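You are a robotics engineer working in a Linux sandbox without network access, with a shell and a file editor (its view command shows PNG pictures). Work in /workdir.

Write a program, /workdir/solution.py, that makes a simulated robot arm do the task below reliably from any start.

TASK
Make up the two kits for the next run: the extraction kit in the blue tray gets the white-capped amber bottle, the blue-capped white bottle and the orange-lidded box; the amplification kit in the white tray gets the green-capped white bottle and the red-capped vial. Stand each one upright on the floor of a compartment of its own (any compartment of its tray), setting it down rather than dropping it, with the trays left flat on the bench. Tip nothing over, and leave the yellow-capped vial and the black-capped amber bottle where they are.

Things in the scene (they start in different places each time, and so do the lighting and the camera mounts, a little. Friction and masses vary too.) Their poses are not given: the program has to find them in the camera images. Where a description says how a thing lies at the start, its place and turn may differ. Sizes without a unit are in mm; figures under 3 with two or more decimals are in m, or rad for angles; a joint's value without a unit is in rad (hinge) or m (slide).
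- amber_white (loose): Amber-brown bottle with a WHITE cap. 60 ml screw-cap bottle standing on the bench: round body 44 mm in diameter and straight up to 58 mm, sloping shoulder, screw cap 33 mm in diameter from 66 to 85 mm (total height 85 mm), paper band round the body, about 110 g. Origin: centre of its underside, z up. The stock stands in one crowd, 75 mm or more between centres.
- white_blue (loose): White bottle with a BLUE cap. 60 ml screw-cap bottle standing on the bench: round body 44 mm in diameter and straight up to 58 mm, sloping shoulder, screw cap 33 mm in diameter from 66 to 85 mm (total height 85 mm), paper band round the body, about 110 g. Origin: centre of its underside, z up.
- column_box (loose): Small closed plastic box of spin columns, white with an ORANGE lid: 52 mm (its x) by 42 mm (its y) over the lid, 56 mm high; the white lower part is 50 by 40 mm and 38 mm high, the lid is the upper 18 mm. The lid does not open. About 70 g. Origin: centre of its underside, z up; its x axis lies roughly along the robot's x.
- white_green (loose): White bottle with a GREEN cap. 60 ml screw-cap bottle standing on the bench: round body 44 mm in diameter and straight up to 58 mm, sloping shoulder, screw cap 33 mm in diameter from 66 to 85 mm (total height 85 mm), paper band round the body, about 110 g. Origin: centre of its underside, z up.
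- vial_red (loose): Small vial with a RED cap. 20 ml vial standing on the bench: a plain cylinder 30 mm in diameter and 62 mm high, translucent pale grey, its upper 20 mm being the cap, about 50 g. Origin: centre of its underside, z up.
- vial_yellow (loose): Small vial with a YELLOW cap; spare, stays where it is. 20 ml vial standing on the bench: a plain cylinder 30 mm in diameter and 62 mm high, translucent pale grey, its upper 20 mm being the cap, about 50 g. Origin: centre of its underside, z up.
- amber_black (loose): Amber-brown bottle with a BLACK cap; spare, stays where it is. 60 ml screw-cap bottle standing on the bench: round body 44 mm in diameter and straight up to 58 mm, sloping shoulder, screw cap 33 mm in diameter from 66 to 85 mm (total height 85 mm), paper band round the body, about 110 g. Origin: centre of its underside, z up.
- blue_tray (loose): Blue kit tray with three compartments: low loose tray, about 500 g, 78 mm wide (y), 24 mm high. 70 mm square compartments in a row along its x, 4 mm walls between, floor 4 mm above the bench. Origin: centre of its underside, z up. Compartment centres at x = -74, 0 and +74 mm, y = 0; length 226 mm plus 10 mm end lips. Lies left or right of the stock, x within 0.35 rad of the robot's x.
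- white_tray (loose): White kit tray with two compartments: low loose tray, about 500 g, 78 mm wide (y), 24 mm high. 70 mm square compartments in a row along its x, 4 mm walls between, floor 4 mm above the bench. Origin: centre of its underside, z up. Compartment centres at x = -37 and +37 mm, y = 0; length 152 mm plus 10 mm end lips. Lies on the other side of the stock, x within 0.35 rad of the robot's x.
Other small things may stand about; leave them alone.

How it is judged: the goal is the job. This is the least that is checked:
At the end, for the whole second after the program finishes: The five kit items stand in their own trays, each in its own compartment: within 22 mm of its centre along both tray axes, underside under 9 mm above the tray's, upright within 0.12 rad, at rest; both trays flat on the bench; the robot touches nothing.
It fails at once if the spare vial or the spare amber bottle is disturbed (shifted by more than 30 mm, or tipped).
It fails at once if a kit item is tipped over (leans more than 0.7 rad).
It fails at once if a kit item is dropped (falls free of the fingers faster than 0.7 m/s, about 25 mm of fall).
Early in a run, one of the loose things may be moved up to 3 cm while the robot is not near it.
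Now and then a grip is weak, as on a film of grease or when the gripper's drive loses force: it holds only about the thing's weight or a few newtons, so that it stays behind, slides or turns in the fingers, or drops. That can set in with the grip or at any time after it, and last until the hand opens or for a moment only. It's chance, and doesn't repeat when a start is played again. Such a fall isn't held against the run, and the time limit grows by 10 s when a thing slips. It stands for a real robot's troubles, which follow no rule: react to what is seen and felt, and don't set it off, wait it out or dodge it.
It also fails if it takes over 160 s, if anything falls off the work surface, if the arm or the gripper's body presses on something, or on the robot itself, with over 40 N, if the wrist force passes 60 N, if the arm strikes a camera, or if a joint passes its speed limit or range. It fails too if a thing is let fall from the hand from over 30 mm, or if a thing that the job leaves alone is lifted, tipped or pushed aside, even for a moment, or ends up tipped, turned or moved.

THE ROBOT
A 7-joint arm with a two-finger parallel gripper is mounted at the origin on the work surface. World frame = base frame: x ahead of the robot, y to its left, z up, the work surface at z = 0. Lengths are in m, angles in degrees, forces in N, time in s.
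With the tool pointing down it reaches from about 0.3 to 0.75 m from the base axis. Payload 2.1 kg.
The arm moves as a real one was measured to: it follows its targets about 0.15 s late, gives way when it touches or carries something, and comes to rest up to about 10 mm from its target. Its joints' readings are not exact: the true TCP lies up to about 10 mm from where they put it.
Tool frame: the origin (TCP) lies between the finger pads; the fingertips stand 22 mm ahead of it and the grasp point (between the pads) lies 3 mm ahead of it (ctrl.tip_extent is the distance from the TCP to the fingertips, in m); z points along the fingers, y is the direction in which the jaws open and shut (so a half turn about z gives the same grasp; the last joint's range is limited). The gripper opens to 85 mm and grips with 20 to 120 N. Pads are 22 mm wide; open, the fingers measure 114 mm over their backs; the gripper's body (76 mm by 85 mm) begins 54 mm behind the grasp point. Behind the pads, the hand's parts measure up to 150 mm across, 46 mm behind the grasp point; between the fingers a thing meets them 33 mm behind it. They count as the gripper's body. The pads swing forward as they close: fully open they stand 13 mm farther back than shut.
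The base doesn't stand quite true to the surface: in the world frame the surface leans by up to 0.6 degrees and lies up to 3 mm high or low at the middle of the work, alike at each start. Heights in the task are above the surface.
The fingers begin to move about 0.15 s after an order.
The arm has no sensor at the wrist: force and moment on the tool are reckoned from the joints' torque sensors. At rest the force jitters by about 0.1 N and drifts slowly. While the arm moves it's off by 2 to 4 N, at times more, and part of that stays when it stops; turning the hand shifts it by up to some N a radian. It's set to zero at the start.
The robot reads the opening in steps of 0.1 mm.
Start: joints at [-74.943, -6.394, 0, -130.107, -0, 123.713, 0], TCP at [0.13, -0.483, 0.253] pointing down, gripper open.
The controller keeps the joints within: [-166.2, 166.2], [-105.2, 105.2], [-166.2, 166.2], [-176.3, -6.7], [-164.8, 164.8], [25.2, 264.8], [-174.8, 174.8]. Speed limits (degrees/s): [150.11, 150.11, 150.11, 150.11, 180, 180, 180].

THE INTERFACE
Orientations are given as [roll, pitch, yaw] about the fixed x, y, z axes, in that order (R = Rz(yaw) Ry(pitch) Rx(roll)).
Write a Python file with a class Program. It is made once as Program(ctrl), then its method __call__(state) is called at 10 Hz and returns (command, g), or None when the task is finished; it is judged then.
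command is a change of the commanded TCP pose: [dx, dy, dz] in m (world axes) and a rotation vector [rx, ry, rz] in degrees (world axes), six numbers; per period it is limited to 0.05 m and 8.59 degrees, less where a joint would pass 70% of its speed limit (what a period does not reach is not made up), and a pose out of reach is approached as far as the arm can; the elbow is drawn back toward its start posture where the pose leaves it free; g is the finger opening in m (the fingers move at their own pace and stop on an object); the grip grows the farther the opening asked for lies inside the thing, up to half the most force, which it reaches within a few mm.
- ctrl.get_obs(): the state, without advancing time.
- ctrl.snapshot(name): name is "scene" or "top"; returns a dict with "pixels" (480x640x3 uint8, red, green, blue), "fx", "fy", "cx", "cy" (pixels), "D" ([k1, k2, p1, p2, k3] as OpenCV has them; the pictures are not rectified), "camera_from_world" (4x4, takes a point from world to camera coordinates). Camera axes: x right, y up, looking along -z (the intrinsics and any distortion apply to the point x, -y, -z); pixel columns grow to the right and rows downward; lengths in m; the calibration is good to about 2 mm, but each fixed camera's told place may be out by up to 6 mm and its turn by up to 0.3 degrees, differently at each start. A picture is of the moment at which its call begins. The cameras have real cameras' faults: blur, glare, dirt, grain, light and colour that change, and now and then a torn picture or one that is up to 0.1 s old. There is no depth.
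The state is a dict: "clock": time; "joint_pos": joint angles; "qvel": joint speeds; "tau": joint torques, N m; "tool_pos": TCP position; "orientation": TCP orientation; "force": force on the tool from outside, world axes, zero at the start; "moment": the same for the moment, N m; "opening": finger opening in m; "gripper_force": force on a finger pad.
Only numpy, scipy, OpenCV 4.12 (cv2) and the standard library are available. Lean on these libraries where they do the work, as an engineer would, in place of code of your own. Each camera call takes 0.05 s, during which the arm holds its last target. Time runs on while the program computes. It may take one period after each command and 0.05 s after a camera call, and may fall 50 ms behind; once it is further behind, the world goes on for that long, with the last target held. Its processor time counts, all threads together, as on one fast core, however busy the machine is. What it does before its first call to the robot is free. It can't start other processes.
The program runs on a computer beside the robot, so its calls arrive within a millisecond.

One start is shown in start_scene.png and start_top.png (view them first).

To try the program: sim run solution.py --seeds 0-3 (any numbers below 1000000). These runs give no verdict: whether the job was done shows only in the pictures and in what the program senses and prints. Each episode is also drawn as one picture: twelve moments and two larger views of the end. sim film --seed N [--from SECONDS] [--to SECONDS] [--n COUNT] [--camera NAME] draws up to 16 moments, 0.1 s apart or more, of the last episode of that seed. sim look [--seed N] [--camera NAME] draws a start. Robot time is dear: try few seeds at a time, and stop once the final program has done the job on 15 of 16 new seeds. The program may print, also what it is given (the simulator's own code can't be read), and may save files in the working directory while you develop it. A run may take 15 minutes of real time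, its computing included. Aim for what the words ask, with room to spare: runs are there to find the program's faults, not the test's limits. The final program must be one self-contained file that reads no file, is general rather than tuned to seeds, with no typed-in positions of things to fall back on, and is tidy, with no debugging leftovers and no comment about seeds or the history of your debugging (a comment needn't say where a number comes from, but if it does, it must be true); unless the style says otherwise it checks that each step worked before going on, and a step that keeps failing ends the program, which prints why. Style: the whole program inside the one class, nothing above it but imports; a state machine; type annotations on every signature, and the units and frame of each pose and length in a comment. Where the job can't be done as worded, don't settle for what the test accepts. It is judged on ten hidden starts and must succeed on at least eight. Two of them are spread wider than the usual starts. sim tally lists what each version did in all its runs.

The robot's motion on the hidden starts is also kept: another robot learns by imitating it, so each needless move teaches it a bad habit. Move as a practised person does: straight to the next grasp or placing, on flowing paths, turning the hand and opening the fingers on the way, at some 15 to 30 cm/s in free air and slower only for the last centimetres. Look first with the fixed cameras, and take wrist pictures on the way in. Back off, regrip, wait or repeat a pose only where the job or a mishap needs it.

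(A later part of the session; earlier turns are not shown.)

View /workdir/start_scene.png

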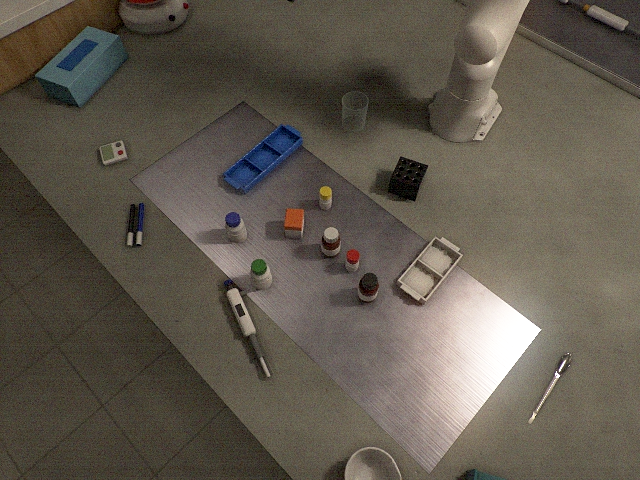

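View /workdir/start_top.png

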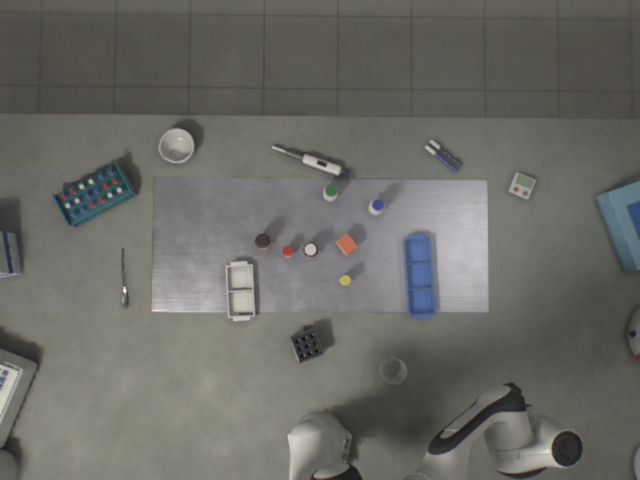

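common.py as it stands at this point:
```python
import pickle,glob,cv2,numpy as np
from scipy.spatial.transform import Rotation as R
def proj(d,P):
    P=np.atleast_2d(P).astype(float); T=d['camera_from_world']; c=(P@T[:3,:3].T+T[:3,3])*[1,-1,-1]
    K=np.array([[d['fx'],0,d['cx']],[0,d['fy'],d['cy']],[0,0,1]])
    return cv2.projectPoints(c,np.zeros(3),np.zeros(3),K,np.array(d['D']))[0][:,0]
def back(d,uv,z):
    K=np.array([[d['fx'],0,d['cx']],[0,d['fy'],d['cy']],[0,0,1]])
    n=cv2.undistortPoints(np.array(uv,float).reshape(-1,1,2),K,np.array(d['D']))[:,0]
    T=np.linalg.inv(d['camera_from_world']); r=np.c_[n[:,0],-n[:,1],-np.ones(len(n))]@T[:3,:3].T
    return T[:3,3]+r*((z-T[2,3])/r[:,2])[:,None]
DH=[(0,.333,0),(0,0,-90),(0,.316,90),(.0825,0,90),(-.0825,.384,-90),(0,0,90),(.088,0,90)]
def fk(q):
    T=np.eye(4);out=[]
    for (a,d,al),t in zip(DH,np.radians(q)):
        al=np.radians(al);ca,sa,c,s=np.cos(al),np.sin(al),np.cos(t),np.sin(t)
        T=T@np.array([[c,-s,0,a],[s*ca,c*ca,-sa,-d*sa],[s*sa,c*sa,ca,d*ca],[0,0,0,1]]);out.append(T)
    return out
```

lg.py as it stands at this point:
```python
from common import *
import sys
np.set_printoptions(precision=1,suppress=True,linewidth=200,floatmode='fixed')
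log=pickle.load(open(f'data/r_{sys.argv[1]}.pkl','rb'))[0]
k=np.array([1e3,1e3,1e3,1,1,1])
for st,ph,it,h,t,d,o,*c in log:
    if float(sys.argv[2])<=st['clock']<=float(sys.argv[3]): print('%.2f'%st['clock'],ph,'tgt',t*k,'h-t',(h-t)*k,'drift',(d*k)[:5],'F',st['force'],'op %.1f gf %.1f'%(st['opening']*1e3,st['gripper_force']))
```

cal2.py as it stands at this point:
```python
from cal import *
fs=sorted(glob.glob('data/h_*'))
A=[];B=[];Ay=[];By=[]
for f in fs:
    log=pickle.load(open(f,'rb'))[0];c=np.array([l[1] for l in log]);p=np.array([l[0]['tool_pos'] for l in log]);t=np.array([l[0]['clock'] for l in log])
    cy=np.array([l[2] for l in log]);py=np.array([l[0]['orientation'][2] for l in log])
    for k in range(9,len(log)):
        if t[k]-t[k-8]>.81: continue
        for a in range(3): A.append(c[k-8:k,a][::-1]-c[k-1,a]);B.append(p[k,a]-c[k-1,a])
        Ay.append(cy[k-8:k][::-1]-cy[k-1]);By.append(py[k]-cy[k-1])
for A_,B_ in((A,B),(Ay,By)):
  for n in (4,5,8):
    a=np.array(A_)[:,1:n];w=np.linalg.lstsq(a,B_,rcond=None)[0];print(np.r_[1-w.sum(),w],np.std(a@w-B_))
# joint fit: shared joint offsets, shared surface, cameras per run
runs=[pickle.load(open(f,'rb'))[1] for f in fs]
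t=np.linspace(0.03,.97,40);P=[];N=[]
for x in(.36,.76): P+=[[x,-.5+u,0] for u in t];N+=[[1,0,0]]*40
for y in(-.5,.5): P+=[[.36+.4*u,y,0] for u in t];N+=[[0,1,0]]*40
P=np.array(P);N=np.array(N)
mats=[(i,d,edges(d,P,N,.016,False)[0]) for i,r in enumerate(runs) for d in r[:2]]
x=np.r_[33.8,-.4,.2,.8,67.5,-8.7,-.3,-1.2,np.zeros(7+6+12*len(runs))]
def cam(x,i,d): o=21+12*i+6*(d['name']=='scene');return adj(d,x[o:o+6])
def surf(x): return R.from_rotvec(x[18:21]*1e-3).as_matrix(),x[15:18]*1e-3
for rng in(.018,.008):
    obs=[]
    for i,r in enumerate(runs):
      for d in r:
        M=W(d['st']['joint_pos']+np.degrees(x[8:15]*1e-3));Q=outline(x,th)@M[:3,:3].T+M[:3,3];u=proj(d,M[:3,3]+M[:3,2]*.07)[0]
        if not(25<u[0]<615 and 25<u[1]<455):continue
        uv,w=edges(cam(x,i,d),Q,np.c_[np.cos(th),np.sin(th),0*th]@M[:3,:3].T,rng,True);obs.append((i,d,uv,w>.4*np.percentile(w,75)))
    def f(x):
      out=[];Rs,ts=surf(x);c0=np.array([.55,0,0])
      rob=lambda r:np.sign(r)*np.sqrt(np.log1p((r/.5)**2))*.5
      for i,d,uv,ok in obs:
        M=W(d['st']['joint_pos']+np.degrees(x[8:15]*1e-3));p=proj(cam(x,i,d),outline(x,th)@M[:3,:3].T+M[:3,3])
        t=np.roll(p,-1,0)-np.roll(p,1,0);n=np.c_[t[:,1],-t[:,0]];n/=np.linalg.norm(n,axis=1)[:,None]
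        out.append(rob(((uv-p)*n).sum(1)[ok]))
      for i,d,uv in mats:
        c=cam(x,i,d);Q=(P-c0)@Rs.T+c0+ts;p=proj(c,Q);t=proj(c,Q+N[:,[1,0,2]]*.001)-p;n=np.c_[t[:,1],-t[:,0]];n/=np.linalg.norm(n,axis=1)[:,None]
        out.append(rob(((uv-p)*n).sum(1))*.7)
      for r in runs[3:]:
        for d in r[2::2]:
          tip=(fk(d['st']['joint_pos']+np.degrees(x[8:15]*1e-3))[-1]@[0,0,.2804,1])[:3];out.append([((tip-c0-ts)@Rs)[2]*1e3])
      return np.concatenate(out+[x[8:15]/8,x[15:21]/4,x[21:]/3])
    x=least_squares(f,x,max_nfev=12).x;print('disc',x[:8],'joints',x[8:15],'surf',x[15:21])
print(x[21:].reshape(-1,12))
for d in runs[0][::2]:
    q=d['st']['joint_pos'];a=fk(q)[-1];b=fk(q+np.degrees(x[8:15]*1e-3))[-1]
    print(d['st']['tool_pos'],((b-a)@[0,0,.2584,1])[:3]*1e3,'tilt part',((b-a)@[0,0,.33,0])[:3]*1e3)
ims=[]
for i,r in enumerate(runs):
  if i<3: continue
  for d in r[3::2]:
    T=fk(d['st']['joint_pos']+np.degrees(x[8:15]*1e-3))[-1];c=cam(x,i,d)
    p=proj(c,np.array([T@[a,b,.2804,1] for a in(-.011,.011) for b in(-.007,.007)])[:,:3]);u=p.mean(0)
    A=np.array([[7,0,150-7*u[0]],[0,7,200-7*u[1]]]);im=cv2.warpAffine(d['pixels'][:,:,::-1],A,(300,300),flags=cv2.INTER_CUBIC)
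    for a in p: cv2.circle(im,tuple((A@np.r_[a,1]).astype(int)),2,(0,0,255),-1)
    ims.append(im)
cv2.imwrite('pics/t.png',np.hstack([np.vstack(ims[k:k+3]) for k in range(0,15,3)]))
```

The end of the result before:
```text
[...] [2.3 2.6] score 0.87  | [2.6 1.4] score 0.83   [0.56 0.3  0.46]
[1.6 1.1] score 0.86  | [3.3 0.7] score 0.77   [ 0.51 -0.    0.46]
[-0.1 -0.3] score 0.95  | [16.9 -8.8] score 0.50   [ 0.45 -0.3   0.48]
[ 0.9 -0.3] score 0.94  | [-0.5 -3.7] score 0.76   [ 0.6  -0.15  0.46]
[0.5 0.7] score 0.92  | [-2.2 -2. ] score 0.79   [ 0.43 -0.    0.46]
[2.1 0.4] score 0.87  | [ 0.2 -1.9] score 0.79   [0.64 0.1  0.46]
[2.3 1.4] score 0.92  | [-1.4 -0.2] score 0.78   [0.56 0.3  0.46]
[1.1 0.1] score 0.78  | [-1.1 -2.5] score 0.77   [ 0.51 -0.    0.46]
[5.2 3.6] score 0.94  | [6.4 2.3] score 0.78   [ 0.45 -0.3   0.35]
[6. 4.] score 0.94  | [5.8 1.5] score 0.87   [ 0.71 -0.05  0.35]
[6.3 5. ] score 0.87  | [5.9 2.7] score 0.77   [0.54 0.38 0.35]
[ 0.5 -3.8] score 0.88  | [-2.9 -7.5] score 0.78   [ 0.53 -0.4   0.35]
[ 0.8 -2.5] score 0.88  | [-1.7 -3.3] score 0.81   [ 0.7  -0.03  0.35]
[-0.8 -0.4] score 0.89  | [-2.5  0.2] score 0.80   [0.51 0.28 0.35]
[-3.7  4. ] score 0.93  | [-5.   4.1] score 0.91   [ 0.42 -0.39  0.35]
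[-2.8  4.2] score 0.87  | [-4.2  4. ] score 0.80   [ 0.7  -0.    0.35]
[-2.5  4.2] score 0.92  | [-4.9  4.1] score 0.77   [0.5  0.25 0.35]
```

```bash
cd /workdir; sim run dev.py --seeds 6,9-13 > o.txt 2>&1; grep -v -e '  wrist ' -e '  slot' -e 'rim err' -e 'close err' -e '  grip' -e '->' o.txt | cut -c1-150
```

```text
seed 6: ran (38.48 s, 0.72 s of it while the program computed)
  peaks (forces smoothed over 0.04 s; joint_speed as a share of its limit): {'wrist_N': 9.95, 'joint_speed': 0.49}
  printed:
    [  0.0 s] tag 0829
    [  7.3 s]   touch set_down 4 dz -0.3 push 7.3 err [-1.7  1.3 -2.3 -0.1  0.3 -0. ]
    [  9.2 s]   check amber_white top 0.76 off [-0.8 -1.4] world [-2.1 -1.3] yaw -40 at [ 0.5  -0.39]
    [ 14.3 s]   touch set_down 4 dz -1.4 push 10.7 err [-1.7 -0.1 -3.4 -0.2  0.1 -0.1]
    [ 16.2 s]   check white_blue top 0.73 off [-0.1 -4.8] world [-1.3 -3.9] yaw -40 at [ 0.65 -0.39]
    [ 20.8 s]   touch set_down 4 dz -0.9 push 9.7 err [-0.1 -1.  -2.9 -0.1  0.2 -0.1]
    [ 23.4 s]   check white_green top 0.80 off [-0.2 -2.3] world [-1.5 -2.6] yaw -40 at [0.57 0.31]
    [ 24.0 s] the grip on vial_red has slipped
    [ 24.0 s]   SLIP 0.0293 17.2 at [  0.529   0.134   0.057  -0.422  -0.181 -40.252] t 0.2/1.7
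    [ 24.0 s]   steady 0.0293 17.2 [  0.529   0.134   0.057  -0.422  -0.181 -40.252]
    [ 24.1 s]   steady 0.0294 12.5 [  0.529   0.135   0.067  -0.408  -0.157 -40.261]
    [ 25.0 s]   touch set_down 6 dz -4.8 push 3.7 err [-0.8 -0.5 -6.8 -0.5  0.  -0.3]
    [ 28.2 s]   touch set_down 7 dz -0.5 push 8.0 err [ -0.7  -0.8 -10.5   0.1   0.1  -0.8]
    [ 32.8 s]   check vial_red top 0.91 off [-2.2 -2.1] world [-1.9 -2.5] yaw -16 at [0.5  0.29]
    [ 35.6 s]   touch set_down 5 dz -0.3 push 5.1 err [ 0.9  2.1 -2.3  0.5 -0.2  0.2]
    [ 37.0 s]   check column_box scene 0.88 off [3.5 0.5] world [ 2.2 -1. ] yaw -1 at [ 0.57 -0.39]
    [ 37.0 s] both kits are made up
seed 9: ran (34.86 s, 0.86 s of it while the program computed)
  peaks (forces smoothed over 0.04 s; joint_speed as a share of its limit): {'wrist_N': 9.31, 'joint_speed': 0.5}
  printed:
    [  0.0 s] tag 0078
    [  1.9 s] white_blue is 24 mm from where it was
    [  1.9 s]   top 0.89 dyaw 0.0 hand dist 0.59
    [  7.7 s]   touch set_down 4 dz -1.7 push 5.5 err [ 1.9 -2.  -3.7 -0.8 -0.5 -0.4]
    [ 10.5 s]   check amber_white top 0.68 off [ 4.1 -0.9] world [ 0.7 -2.3] yaw -36 at [0.57 0.29]
    [ 13.4 s]   touch set_down 6 dz -1.9 push 5.2 err [-0.  -0.4 -3.9 -0.  -0.  -0.1]
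    [ 16.0 s]   check white_blue top 0.67 off [ 1.9 -1.8] world [-0.1 -1.8] yaw -35 at [0.64 0.27]
    [ 18.9 s]   touch set_down 4 dz -0.6 push 16.7 err [-1.9 -0.5 -2.6  0.4  0.4  0.1]
    [ 21.3 s]   check column_box top 0.70 off [-1.   0.1] world [0.1 0.2] yaw -15 at [0.49 0.31]
    [ 25.5 s]   touch set_down 5 dz -1.1 push 5.1 err [ 0.3  2.9 -3.1  0.7 -0.3 -0.3]
    [ 27.3 s]   check white_green top 0.83 off [1.4 1.7] world [0.2 0.4] yaw -15 at [ 0.57 -0.36]
    [ 32.2 s]   touch set_down 5 dz -0.4 push 4.5 err [-1.  -0.6 -2.4 -0.2  0.3 -0.2]
    [ 33.5 s]   check vial_red scene 0.89 off [ 0.2 -0.5] world [ 0.5 -0.1] yaw -15 at [ 0.64 -0.37]
    [ 33.5 s] both kits are made up
seed 10: ran (37.12 s, 1.37 s of it while the program computed)
  peaks (forces smoothed over 0.04 s; joint_speed as a share of its limit): {'wrist_N': 13.38, 'joint_speed': 0.35}
  printed:
    [  0.0 s] tag 1721
    [  5.2 s] vial_red is 17 mm from where it was
    [  5.2 s]   top 0.92 dyaw 0.0 hand dist 0.14
    [  8.0 s]   touch set_down 5 dz -0.1 push 4.2 err [-0.6  0.1 -2.1 -0.1  0.3  0.1]
    [ 10.8 s]   check column_box top 0.93 off [0.3 1.1] world [1.1 1. ] yaw -10 at [ 0.48 -0.32]
    [ 14.0 s]   touch set_down 4 dz 2.0 push 6.2 err [-1.5  0.7 -0.  -0.4  0.4 -0.5]
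    [ 17.8 s]   check white_blue top 0.70 off [-0.7  0.6] world [-0.3  0.1] yaw -10 at [ 0.41 -0.31]
    [ 20.7 s]   touch set_down 4 dz -0.9 push 8.7 err [ 1.2 -2.  -2.9 -0.5 -0.3  0.2]
    [ 23.7 s]   check white_green top 0.85 off [ 3.2 -1.5] world [ 1.9 -1. ] yaw -10 at [0.4  0.38]
    [ 27.3 s]   touch set_down 3 dz 1.6 push 7.8 err [-1.5  0.6 -0.4 -0.2  0.4 -0.4]
    [ 30.7 s]   check amber_white top 0.77 off [1.6 2.3] world [1.4 1.9] yaw -10 at [ 0.34 -0.29]
    [ 32.5 s]   unseen amber_black top 0.47 0.59/0.76
    [ 34.4 s]   touch set_down 4 dz 0.3 push 5.5 err [ 0.5 -1.5 -1.7 -0.1 -0.   0.1]
    [ 35.8 s]   check vial_red scene 0.89 off [ 1.9 -3.7] world [ 1.5 -2.5] yaw -10 at [0.47 0.39]
    [ 35.8 s] both kits are made up
seed 11: ran (36.47 s, 1.17 s of it while the program computed)
  peaks (forces smoothed over 0.04 s; joint_speed as a share of its limit): {'wrist_N': 7.78, 'joint_speed': 0.26}
  printed:
    [  0.0 s] tag 6840
    [  3.1 s] amber_white is 21 mm from where it was
    [  3.1 s]   top 0.80 dyaw 0.0 hand dist 0.48
    [  7.7 s]   touch set_down 5 dz -0.1 push 5.4 err [-1.4  0.3 -2.1 -0.2  0.2 -0.3]
    [ 10.7 s]   check white_green top 0.85 off [-1.2 -3.1] world [-1.7 -2.5] yaw -41 at [ 0.59 -0.3 ]
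    [ 14.1 s]   touch set_down 5 dz -1.2 push 6.1 err [ 1.1 -1.  -3.2 -0.2 -0.2  0.2]
    [ 16.7 s]   check column_box top 0.91 off [ 2.5 -3.3] world [ 1.3 -3.1] yaw -14 at [0.5 0.4]
    [ 19.6 s]   touch set_down 4 dz 0.1 push 5.9 err [-0.6 -0.6 -1.9  0.1  0.2  0.1]
    [ 21.7 s]   check amber_white top 0.70 off [ 1.1 -4.5] world [-0.8 -4.4] yaw -15 at [0.36 0.43]
    [ 26.8 s]   touch set_down 5 dz 1.0 push 5.9 err [-0.8  0.8 -1.  -0.1  0.2 -0.5]
    [ 29.4 s]   check vial_red top 0.85 off [-0.3  0.6] world [0.2 0. ] yaw -16 at [ 0.52 -0.29]
    [ 33.5 s]   touch set_down 5 dz -0.6 push 5.7 err [ 1.1 -1.9 -2.6 -0.5 -0.4  0.2]
    [ 34.9 s]   check white_blue scene 0.68 off [ 2.5 -3. ] world [-0.1 -2.8] yaw -15 at [0.43 0.41]
    [ 34.9 s] both kits are made up
seed 12: ran (38.88 s, 0.48 s of it while the program computed)
  peaks (forces smoothed over 0.04 s; joint_speed as a share of its limit): {'wrist_N': 7.81, 'joint_speed': 0.27}
  printed:
    [  0.0 s] tag 3555
    [  2.7 s] column_box is 22 mm from where it was
    [  2.7 s]   top 0.94 dyaw 0.5 hand dist 0.22
    [  8.0 s]   touch set_down 5 dz -0.8 push 6.7 err [ 1.9 -1.  -2.8 -0.6 -0.5  0.1]
    [ 11.6 s]   check column_box top 0.92 off [ 6.  -1.4] world [ 3.4 -2.9] yaw -15 at [0.47 0.39]
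    [ 14.6 s]   touch set_down 1 dz 1.1 push 14.0 err [-2.   1.6 -0.9 -0.   0.5 -0.4]
    [ 17.6 s]   check white_green top 0.79 off [0.2 0.2] world [-0.6 -1.6] yaw -15 at [ 0.4  -0.38]
    [ 22.0 s]   touch set_down 4 dz 0.3 push 5.7 err [ 0.2 -1.5 -1.7 -0.2 -0.1  0.2]
    [ 24.1 s]   check white_blue scene 0.52 off [ 3.1 -2. ] world [ 0.6 -2.3] yaw -15 at [0.4  0.41]
    [ 25.2 s]   check white_blue top 0.67 off [3.5 1.8] world [2.  1.3] yaw -15 at [0.4  0.41]
    [ 27.1 s]   unseen white_blue scene 0.33 0.44/0.87
    [ 28.9 s]   touch set_down 3 dz 1.0 push 8.6 err [ 0.2  0.4 -1.   0.1  0.3  0.1]
    [ 30.6 s]   check amber_white scene 0.70 off [-0.2  0.2] world [-1.  -0.4] yaw -25 at [0.33 0.43]
    [ 36.1 s]   touch set_down 4 dz -0.2 push 5.4 err [ 0.6  2.8 -2.2  0.6 -0.4 -0.4]
    [ 37.5 s]   check vial_red scene 0.85 off [1.1 1.7] world [ 0.4 -0.2] yaw -25 at [ 0.48 -0.4 ]
    [ 37.5 s] both kits are made up
seed 13: ran (37.6 s, 0.45 s of it while the program computed)
  peaks (forces smoothed over 0.04 s; joint_speed as a share of its limit): {'wrist_N': 10.51, 'joint_speed': 0.33}
  printed:
    [  0.0 s] tag 9522
    [  4.4 s] vial_red is 25 mm from where it was
    [  4.4 s]   top 0.92 dyaw 0.0 hand dist 0.22
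    [  7.4 s]   touch set_down 3 dz -0.7 push 8.8 err [ 1.1 -0.5 -2.7 -0.4 -0.2 -0. ]
    [ 10.0 s]   check white_green top 0.61 off [7.3 0.8] world [4.8 1.6] yaw -40 at [0.43 0.38]
    [ 13.8 s]   touch set_down 4 dz -1.0 push 25.7 err [-0.8  1.7 -3.  -0.   0.3 -0.5]
    [ 16.3 s]   check column_box top 0.91 off [0.8 1.3] world [-0.2  0.4] yaw -19 at [ 0.52 -0.26]
    [ 19.2 s]   touch set_down 5 dz -1.7 push 7.9 err [-0.7 -0.7 -3.7 -0.4  0.1 -0.1]
    [ 21.1 s]   check amber_white top 0.73 off [ 1.5 -0.7] world [ 0.1 -0.3] yaw -15 at [ 0.67 -0.31]
    [ 23.0 s] the grip on vial_red has slipped
    [ 23.0 s]   SLIP 0.0293 13.0 at [  0.7     0.024   0.057   0.666  -0.33  -15.074] t 0.2/2.7
    [ 23.0 s]   steady 0.0293 13.0 [  0.7     0.024   0.057   0.666  -0.33  -15.074]
    [ 23.1 s]   steady 0.0294 9.7 [  0.699   0.025   0.067   0.617  -0.154 -15.017]
    [ 24.1 s]   touch set_down 6 dz -5.4 push 0.5 err [ 0.1  0.1 -7.4  0.2 -0.1  0. ]
    [ 28.4 s]   touch set_down 9 dz 0.8 push 6.8 err [ 1.2 -0.2 -9.2 -0.2 -0.2  0. ]
    [ 31.2 s]   check vial_red top 0.87 off [ 3.6 -1.8] world [ 2.3 -0.8] yaw -5 at [0.5 0.4]
    [ 34.8 s]   touch set_down 4 dz -0.9 push 13.8 err [-1.   2.3 -2.9  0.3  0.1 -0.3]
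    [ 36.2 s]   check white_blue scene 0.87 off [-0.8  4.2] world [-0.8  2.3] yaw -5 at [ 0.59 -0.29]
    [ 36.2 s] both kits are made up
seed 6 drawn, picture: /workdir/pics/film_42_6.png
seed 9 drawn, picture: /workdir/pics/film_42_9.png
seed 10 drawn, picture: /workdir/pics/film_42_10.png
seed 11 drawn, picture: /workdir/pics/film_42_11.png
seed 12 drawn, picture: /workdir/pics/film_42_12.png
seed 13 drawn, picture: /workdir/pics/film_42_13.png
6 run
```

View /workdir/pics/film_42_12.png

```bash
cd /workdir; grep -e 'rim err' o.txt | cut -c22-45 | tr '\n' ' '; echo; grep '  grip' o.txt | sed 's/.*err//' | cut -c1-17 | tr '\n' ' '; echo; grep -A12 'seed 11' o.txt | cut -c1-120| head -14; python3 res2.py; python3 lg.py 9522 22.2 25.6 | cut -c1-175
cat > pl.py <<'E'
from common import *
import sys
log=pickle.load(open(f'data/r_{sys.argv[1]}.pkl','rb'))[0]
t=np.array([l[0]['clock'] for l in log]);h=np.array([l[3] for l in log]);v=np.linalg.norm(np.diff(h[:,:3],axis=0),axis=1)/np.diff(t)
im=np.full((900,1500,3),255,np.uint8)
def pl(x,y,c): cv2.polylines(im,[np.int32(np.c_[x,y])],False,c,1,cv2.LINE_AA)
pl(t[1:]*38,290-v*700,(0,0,0));pl(t*38,290-h[:,2]*1000,(0,0,255));pl([0,1500],[290,290],(150,)*3);pl([0,1500],[80,80],(150,)*3)
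pl(750-h[:,1]*1400,650-h[:,2]*1400,(200,0,0));pl(750-h[:,1]*700,1080-h[:,0]*600,(0,130,0))
cv2.imwrite('pics/t.png',im)
E
python3 pl.py 3555
```

View /workdir/pics/t.png

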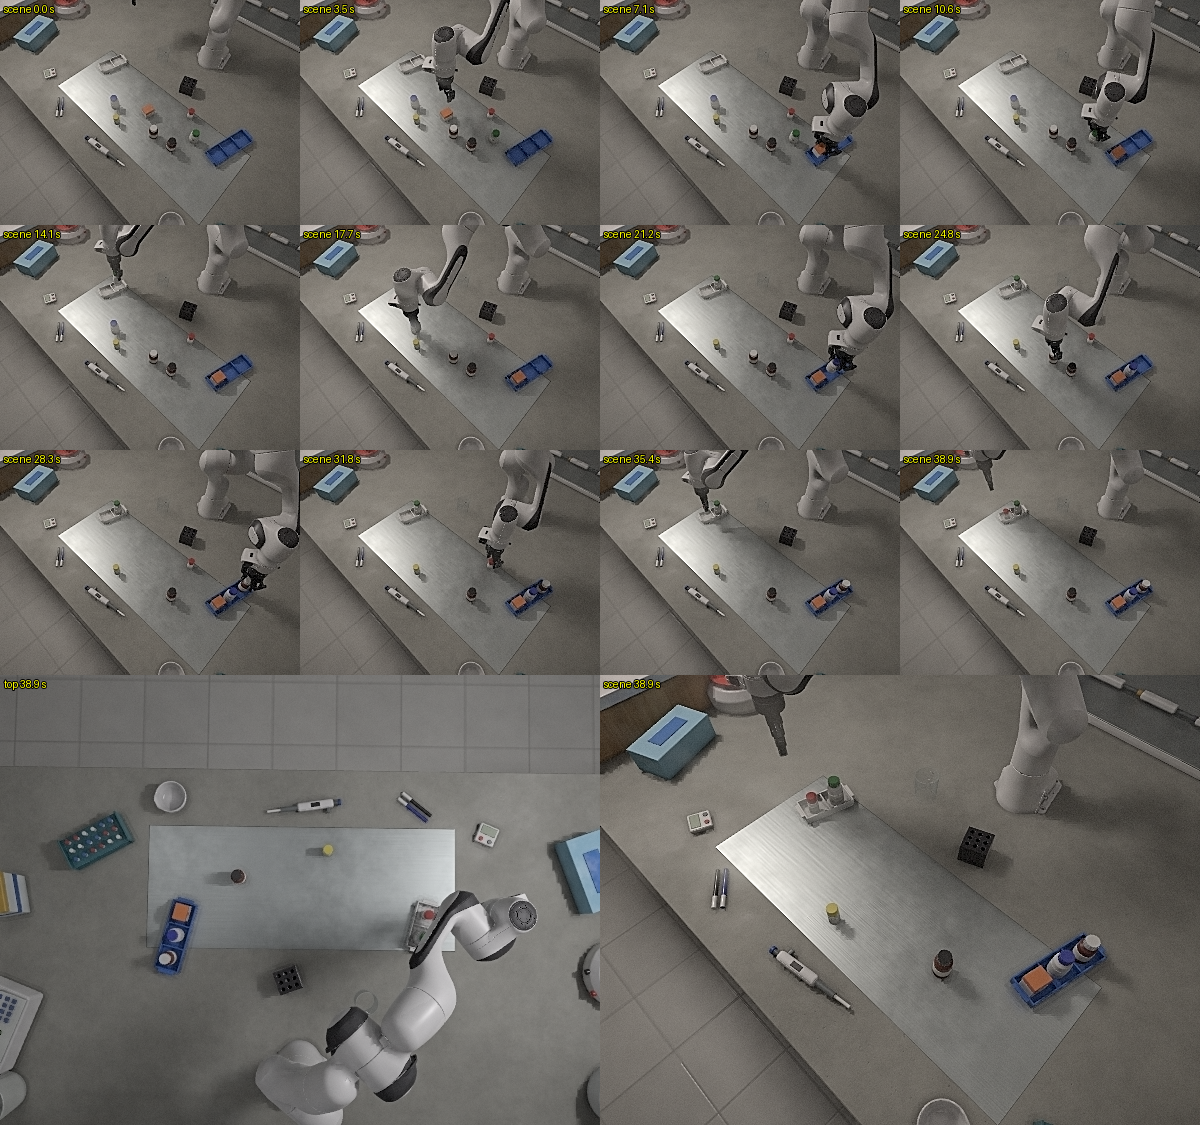

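```text
rr [-2.1  1.4 13.2 -0.2  rr [-4.8  1.6 13.2 -0.1  rr [-2.2  0.6 14.8  0.3  rr [ 2.2  0.6 15.7 -0.3  rr [-1.5 -0.1  8.9  0.4  rr [-0.9 -0.5 17.6 -0.2  rr [-2.7 -0.1 17.7  0.4  rr [-4.6  1.7 14.8  0.5  rr [-1.4  0.4 12.7  0.6  rr [-3.5  0.9 14.2 -0.1  rr [-2.2  0.2 13.7 -0.2  rr [-2.5  1.  14.4 -0.3  rr [-1.   1.2 14.1 -0.4  rr [ 0.2 -2.  14.1  0.   rr [-2.1 -0.1 13.7 -0.4  rr [-1.1 -1.  17.6  0.3  rr [-2.1  0.5 15.6 -0.6  rr [-2.   0.1 10.2  0.4  rr [-1.6  0.2 18.6  0.3  rr [-1.7 -0.6 12.2 -0.4  rr [-0.6 -0.7 11.2  0.1  rr [-2.3 -0.2 16.2  0.3  rr [-1.3  1.2 19.8 -0.2  rr [-0.4 -1.  11.3  0.1  rr [ 0.7  1.1 15.9  0.3  rr [-3.5  1.2 10.7 -0.2  rr [-2.2  0.2 15.2  0.3  rr [-2.9  0.8 10.7 -0.5  rr [-5.2  0.8 15.9 -0.3  rr [ 1.6  2.3 15.6  0.6  rr [-1.5 -0.2  6.2  0.6  rr [-3.7 -0.3 11.7 -0.3  
 [ 2.1 -0.7  0.9   [ 0.4  0.9  0.6   [ 0.7  0.6  0.8   [-0.7  0.3  0.7   [ 4.4  0.6 -1.8   [ 0.7 -0.2  1.7   [ 1.8  0.1 -0.7   [-0.1  0.6  1.1   [-0.2  0.3  1.9   [ 0.   0.6  1.    [ 1.   0.9  0.6   [ 1.4 -0.1  0.3   [ 2.  -0.1  2.2   [ 0.5  0.7  1.6   [ 0.7 -1.   1.1   [ 0.2  0.1  1.2   [ 1.5 -2.3  1.5   [ 0.6 -0.1  1.1   [-0.3 -0.   1.3   [-0.4  0.8  0.8   [ 0.3  0.4  0.9   [ 1.3 -1.2  0.    [-0.7  0.1  1.1   [ 1.3  0.4  0.9   [ 0.5 -0.4  1.2   [-0.2 -0.5  1.4   [ 1.1  1.2 -1.    [ 0.6  0.4  2.1   [ 1.   0.2  1.4   [ 1.5  1.1  1.3   [ 5.4 -0.3 -2.1   [-0.1 -0.5  1.   
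seed 11: ran (36.47 s, 1.17 s of it while the program computed)
  peaks (forces smoothed over 0.04 s; joint_speed as a share of its limit): {'wrist_N': 7.78, 'joint_speed': 0.26}
  printed:
    [  0.0 s] tag 6840
    [  0.0 s]   wrist survey [ 14.3 -11.7] score 0.01 was [0. 0.] at [ 0.13 -0.49  0.58]
    [  0.0 s] -> white_green [ 0.617 -0.113] yaw -40 open 0.072 cost 0.32 cruise 0.149
    [  1.4 s]   wrist reach [-12.   -4.8] score 0.01 was [0. 0.] at [ 0.13 -0.48  0.58]
    [  2.0 s]   wrist reach [-5.4  1.6] score 0.36 was [0. 0.] at [ 0.19 -0.44  0.57]
    [  2.7 s]   wrist reach [-4.4  2.6] score 0.77 was [0. 0.] at [ 0.32 -0.33  0.54]
    [  3.1 s]   wrist reach [-3.7  3.1] score 0.90 was [-3.3  1.9] at [ 0.43 -0.25  0.52]
    [  3.1 s] amber_white is 21 mm from where it was
    [  3.1 s]   top 0.80 dyaw 0.0 hand dist 0.48
    [  3.4 s]   wrist reach [-4.6  2.5] score 0.83 was [-3.5  2.4] at [ 0.49 -0.22  0.5 ]
--
[ 2.38 -2.08 -1.41 -3.81 -8.37  2.8   0.   -0.04 -0.96  3.25] sd [1.53 0.9  1.52 1.59 5.4  3.3  1.   0.77 0.97 1.55]
jaw 24 1.736219155925984 1.4935022030007308
wrist 142 4.780882306060002 0.39122326002406504
z 24 0.0 0.06588320090733953
new offsets [ 0.02  0.33  0.18 -0.3   1.07 -0.07  0.  ]
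22.25 reach tgt [698.1  23.4  55.0   0.0   0.0 -15.0] h-t [-0.7  1.6  7.9  0.7 -0.3 -0.0] drift [-3.2 -0.9 -1.3 -0.1  0.2] F [ 2.7 -0.6  2.9] op 58.0 gf 0.0
22.35 close tgt [698.1  23.4  54.1   0.0   0.0 -15.0] h-t [-1.3  1.7  2.4  0.7 -0.2 -0.0] drift [-3.3 -0.7 -1.4 -0.1  0.2] F [ 2.6 -0.8  1.6] op 58.0 gf 0.0
22.45 close tgt [698.1  23.4  54.1   0.0   0.0 -15.0] h-t [-1.6  1.7 -0.7  0.7 -0.0 -0.0] drift [-3.3 -0.7 -1.4 -0.1  0.2] F [ 3.2 -0.6  2.0] op 58.0 gf 0.0
22.60 close tgt [698.1  23.4  54.1   0.0   0.0 -15.0] h-t [ 0.0  1.4 -0.0  0.7 -0.2 -0.1] drift [-3.3 -0.7 -1.4 -0.1  0.2] F [ 1.7 -0.8  0.5] op 44.8 gf 0.0
22.70 close tgt [698.1  23.4  54.1   0.0   0.0 -15.0] h-t [ 0.9  1.3  0.8  0.7 -0.3 -0.1] drift [-3.3 -0.7 -1.4 -0.1  0.2] F [ 2.7 -0.7 -0.3] op 29.8 gf 1.2
22.80 carry tgt [698.1  23.4  58.2   0.0   0.0 -15.0] h-t [ 1.5  1.1 -2.8  0.7 -0.3 -0.1] drift [-3.3 -0.7 -1.4 -0.1  0.2] F [ 3.6 -0.2 -0.3] op 28.2 gf 59.0
22.90 carry tgt [698.1  23.4  68.9   0.0   0.0 -15.0] h-t [  1.5   1.1 -13.6   0.7  -0.3  -0.1] drift [-3.3 -0.7 -1.4 -0.1  0.2] F [ 3.7 -0.0  0.8] op 28.2 gf 59.0
23.00 steady tgt [698.9  23.9  63.2   0.0   0.0 -15.0] h-t [ 0.8  0.5 -5.7  0.7 -0.3 -0.0] drift [-3.3 -0.7 -1.4 -0.1  0.2] F [ 2.9  0.1 -2.0] op 29.3 gf 13.0
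23.10 carry tgt [699.0  23.7  61.8   0.0   0.0 -15.0] h-t [ 0.2  1.1  4.7  0.6 -0.2  0.0] drift [-3.3 -0.7 -1.4 -0.1  0.2] F [ 1.2 -1.8 -1.8] op 29.4 gf 9.7
23.20 carry tgt [699.2  23.1  58.6   0.0   0.0 -15.0] h-t [ 1.6  2.2 14.4  0.6 -0.5  0.1] drift [-3.3 -0.7 -1.4 -0.1  0.2] F [ 3.0 -0.8  1.8] op 29.4 gf 9.6
23.35 carry tgt [699.2  23.1  57.5   0.0   0.0 -15.0] h-t [-1.1  1.1  5.3  0.5  0.1 -0.0] drift [-3.3 -0.7 -1.4 -0.1  0.2] F [ 2.8 -1.5  1.6] op 29.4 gf 9.6
23.45 set_down tgt [699.2  23.1  57.3   0.0   0.0 -15.0] h-t [-1.7  0.2 -1.3  0.5  0.2 -0.1] drift [-3.3 -0.7 -1.4 -0.1  0.2] F [ 2.2 -0.1  1.0] op 29.4 gf 9.6
23.55 set_down tgt [699.2  23.1  55.3   0.0   0.0 -15.0] h-t [-1.7  0.0 -0.6  0.4  0.2 -0.1] drift [-3.6 -0.7 -1.6 -0.0  0.3] F [ 1.1 -0.7  2.0] op 29.4 gf 9.5
23.65 set_down tgt [699.2  23.1  53.3   0.0   0.0 -15.0] h-t [-0.1  0.2  2.8  0.4  0.0 -0.1] drift [-3.5 -0.7 -1.6 -0.0  0.3] F [ 1.4 -1.8  0.4] op 29.4 gf 9.5
23.75 set_down tgt [699.2  23.1  51.3   0.0   0.0 -15.0] h-t [ 0.1  0.2  4.7  0.3  0.0 -0.0] drift [-3.5 -0.7 -1.6  0.0  0.3] F [ 1.1 -1.1  0.2] op 29.4 gf 9.5
23.85 set_down tgt [699.2  23.1  49.3   0.0   0.0 -15.0] h-t [-0.1  0.1  4.4  0.3  0.0 -0.0] drift [-3.6 -0.7 -1.6  0.1  0.3] F [ 1.5 -1.1  2.8] op 29.4 gf 9.8
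23.95 set_down tgt [699.2  23.1  47.3   0.0   0.0 -15.0] h-t [ 0.0  0.2  4.3  0.2 -0.0 -0.0] drift [-3.6 -0.6 -1.6  0.1  0.3] F [-0.1 -1.4  1.7] op 29.4 gf 9.8
24.05 release tgt [699.2  23.1  49.5   0.0   0.0 -15.0] h-t [ 0.1  0.1  0.5  0.2 -0.1  0.0] drift [-3.5 -0.6 -1.6  0.1  0.3] F [ 0.8 -1.4  0.7] op 29.5 gf 9.6
24.20 release tgt [699.2  23.1  49.5   0.0   0.0 -15.0] h-t [ 0.2  0.1 -1.8  0.1 -0.1  0.0] drift [-3.5 -0.6 -1.6  0.1  0.3] F [ 1.4 -0.8 -0.6] op 29.5 gf 9.6
24.30 regrip tgt [698.7  23.4  54.0   0.0   0.0 -15.0] h-t [ 1.1 -0.3 -6.1  0.1 -0.1  0.0] drift [-3.5 -0.6 -1.6  0.1  0.3] F [ 1.4 -0.9 -0.8] op 35.3 gf 0.0
24.40 close tgt [698.7  23.4  54.0   0.0   0.0 -15.0] h-t [ 2.3 -0.5 -5.0  0.1 -0.3  0.0] drift [-3.5 -0.6 -1.6  0.1  0.3] F [ 1.5 -1.7  0.2] op 49.2 gf 0.0
24.50 close tgt [698.7  23.4  54.0   0.0   0.0 -15.0] h-t [ 3.7 -0.4 -3.7  0.1 -0.4  0.0] drift [-3.5 -0.6 -1.6  0.1  0.3] F [ 1.8 -2.1  0.4] op 55.8 gf 0.0
24.65 close tgt [698.7  23.4  54.0   0.0   0.0 -15.0] h-t [ 5.2 -0.0 -2.5  0.1 -0.6  0.1] drift [-3.5 -0.6 -1.6  0.1  0.3] F [ 2.7 -0.9 -0.6] op 44.8 gf 0.0
24.75 close tgt [698.7  23.4  54.0   0.0   0.0 -15.0] h-t [ 5.2 -0.1 -2.5  0.0 -0.6  0.1] drift [-3.5 -0.6 -1.6  0.1  0.3] F [ 1.8 -0.8 -0.5] op 29.8 gf 1.1
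24.85 carry tgt [698.7  23.4  58.1   0.0   0.0 -15.0] h-t [ 5.4 -0.3 -6.2  0.0 -0.6  0.1] drift [-3.5 -0.6 -1.6  0.1  0.3] F [ 1.4 -0.8 -2.6] op 28.3 gf 59.0
24.95 carry tgt [698.7  23.4  68.9   0.0   0.0 -15.0] h-t [  5.4  -0.3 -17.0   0.0  -0.6   0.1] drift [-3.5 -0.6 -1.6  0.1  0.3] F [ 1.3 -0.3 -3.1] op 28.3 gf 59.0
25.05 carry tgt [697.8  25.2  84.0   0.0   0.0 -15.0] h-t [  5.8  -2.1 -28.7  -0.0  -0.5   0.0] drift [-3.5 -0.6 -1.6  0.1  0.3] F [ 1.6 -1.2 -2.3] op 28.3 gf 59.0
25.15 carry tgt [692.1  36.2 109.8   0.0   0.0 -14.7] h-t [ 10.4 -12.5 -42.5  -0.1  -0.2  -0.2] drift [-3.5 -0.6 -1.6  0.1  0.3] F [ 2.6 -2.6 -0.5] op 28.3 gf 59.1
25.30 carry tgt [685.7  48.5 125.6   0.0   0.0 -14.3] h-t [ 13.8 -19.1 -32.1  -0.2  -0.0  -0.1] drift [-3.5 -0.6 -1.6  0.1  0.3] F [ 3.5 -1.1  0.1] op 28.3 gf 59.1
25.40 carry tgt [677.6  64.3 137.7   0.0   0.0 -13.9] h-t [ 17.3 -26.4 -28.2  -0.3   0.1  -0.2] drift [-3.1 -0.6 -1.8  0.1  0.3] F [ 3.2 -3.1 -0.5] op 28.3 gf 59.1
25.50 carry tgt [668.0  82.9 143.6   0.0   0.0 -13.4] h-t [ 20.7 -30.8 -17.2  -0.3  -0.0  -0.4] drift [-2.6 -0.3 -1.8  0.0  0.3] F [ 1.9 -3.8  1.1] op 28.3 gf 59.1
25.60 carry tgt [657.1 104.1 143.9   0.0   0.0 -12.9] h-t [ 24.0 -34.5  -4.2  -0.3  -0.4  -0.6] drift [-2.0  0.2 -1.7  0.0  0.2] F [ 4.2 -1.1  1.2] op 28.3 gf 59.0
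```

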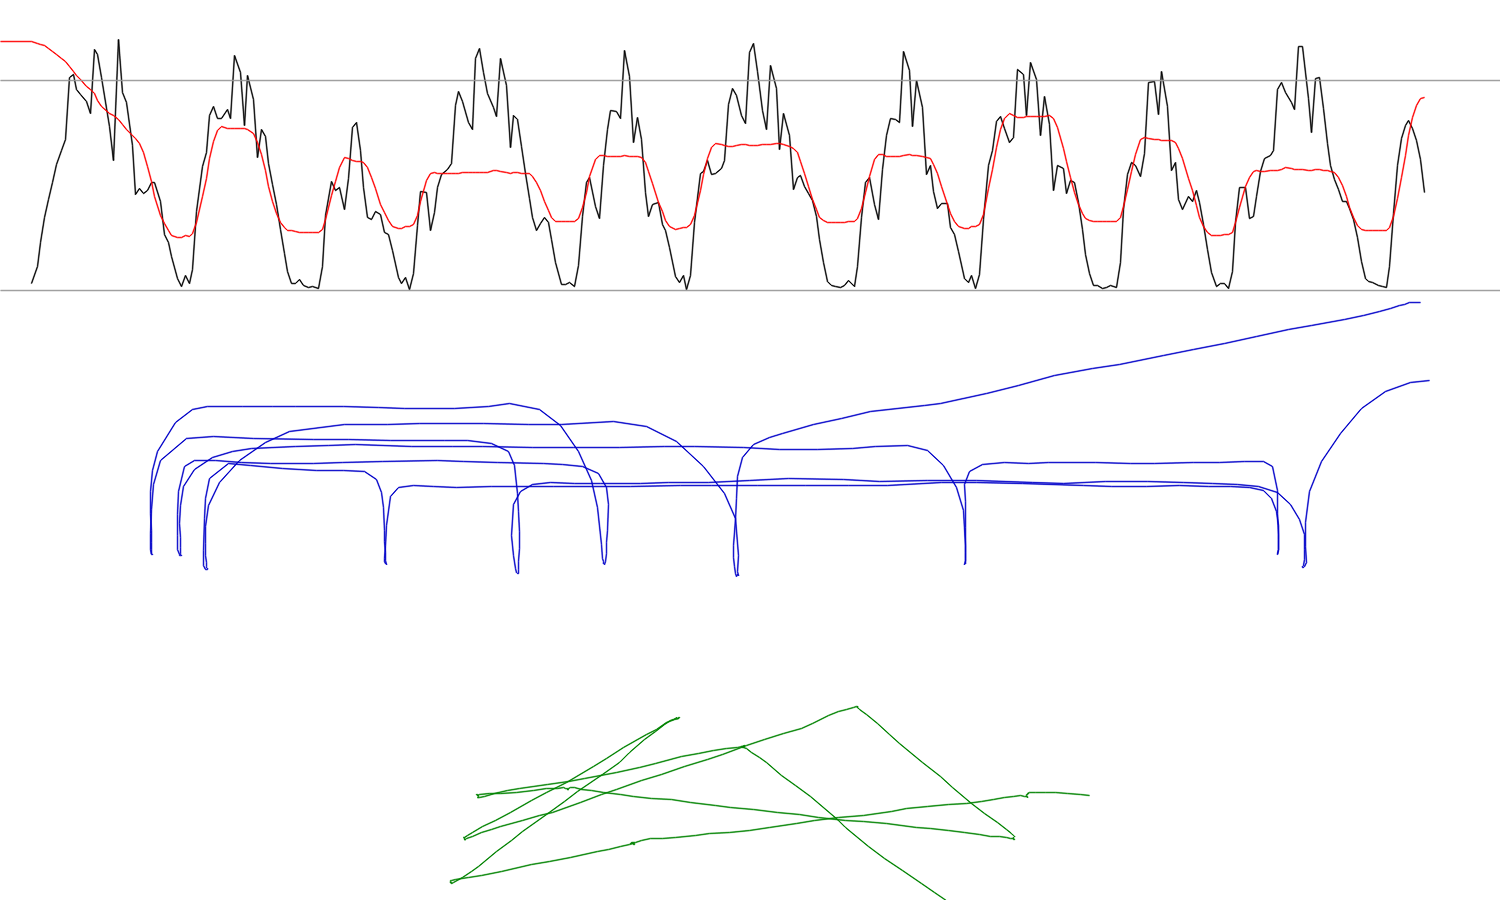

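```bash
cd /workdir; cat > v.py <<'E'
from common import *
ns={};exec(open('dev.py').read(),ns)
class C:
    tip_extent=.022
    def get_obs(s): return s.d['st']
    def snapshot(s,n): return s.d
for f in sorted(glob.glob('old/r_*')+glob.glob('data/r_*')):
    log,pics,_=pickle.load(open(f,'rb'));c=C();p=ns['Program'](c);p.say=lambda t:0
    def view(d): c.d=d;return p.photograph(d['name'])
    vs=[view(d) for d in pics[:2]]
    for t in p.things.values(): p.locate(t,vs,.5)
    for n,t in p.things.items():
        for k in range(3,len(pics)):
            a,b=pics[k-1]['things'][n][0],pics[k]['things'][n][0]
            if .012<np.linalg.norm(a-b)<.04 and np.linalg.norm(a-t.xy)<.003:
                o=[]
                for d in pics[2:k]:
                    v=view(d);s=[p.sight(t,v,x,.003,np.array([t.yaw])).score for x in(a,b)]
                    o.append('%.1fs %s d%.2f %s'%(d['st']['clock'],d['name'][0],np.linalg.norm(d['st']['tool_pos'][:2]-a),'OLD' if s[0]>.6 else 'NEW' if s[1]>.6 else '?'))
                print(f[-8:-4],n,' | '.join(o[-8:]))
E
python3 v.py
```

```text
0078 white_blue 1.3s t d0.67 OLD | 1.9s t d0.60 NEW | 2.0s t d0.59 NEW
1721 vial_red 2.4s t d0.57 OLD | 3.1s t d0.40 OLD | 3.4s t d0.31 OLD | 3.8s t d0.22 OLD | 4.1s s d0.16 OLD | 4.7s t d0.13 NEW | 5.2s t d0.13 NEW | 5.3s t d0.13 NEW
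3555 column_box 0.8s t d0.63 OLD | 1.5s t d0.56 OLD | 2.1s t d0.40 OLD | 2.7s t d0.23 NEW | 2.7s t d0.22 NEW
6840 amber_white 1.4s t d0.80 OLD | 2.0s t d0.73 OLD | 2.7s t d0.59 OLD | 3.1s t d0.48 NEW | 3.2s t d0.47 NEW
9522 vial_red 1.5s t d0.70 OLD | 2.1s t d0.54 OLD | 2.6s t d0.41 OLD | 3.0s t d0.33 OLD | 3.3s s d0.26 OLD | 4.0s t d0.22 NEW | 4.4s t d0.22 NEW | 4.5s t d0.22 NEW
0078 white_blue 1.1s t d0.67 OLD | 1.7s t d0.60 NEW | 1.8s t d0.59 NEW
0130 vial_red 0.9s t d0.77 OLD | 1.6s t d0.68 OLD | 1.9s t d0.60 OLD | 2.3s t d0.52 OLD | 2.6s s d0.46 OLD | 3.2s t d0.42 NEW | 3.7s t d0.42 NEW | 3.8s t d0.42 NEW
2087 blue_tray 2.3s t d0.75 OLD | 2.9s t d0.61 OLD | 3.5s t d0.46 OLD | 3.9s t d0.41 OLD | 4.2s s d0.37 OLD | 5.1s t d0.34 NEW | 5.6s t d0.35 NEW | 5.7s t d0.35 NEW
5460 blue_tray 0.9s t d0.73 OLD | 1.6s t d0.65 OLD | 1.6s t d0.64 OLD
9304 column_box 1.0s t d0.68 OLD | 1.5s t d0.62 OLD | 2.2s t d0.44 OLD | 2.5s t d0.35 OLD | 2.9s s d0.26 NEW | 2.9s s d0.25 NEW
3024 column_box 1.2s t d0.49 OLD | 1.9s t d0.40 NEW | 1.9s t d0.39 NEW
5194 amber_white 7.3s s d0.08 ? | 7.6s s d0.07 ? | 8.1s t d0.09 NEW | 8.5s t d0.09 NEW | 9.2s t d0.10 NEW | 9.8s t d0.13 NEW | 10.3s t d0.27 NEW | 10.4s t d0.28 NEW
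5990 white_blue 1.5s t d0.58 OLD | 2.1s t d0.43 OLD | 2.7s t d0.28 OLD | 3.0s t d0.19 OLD | 3.4s s d0.13 OLD | 4.2s t d0.12 NEW | 4.7s t d0.12 NEW | 4.8s t d0.12 NEW
```

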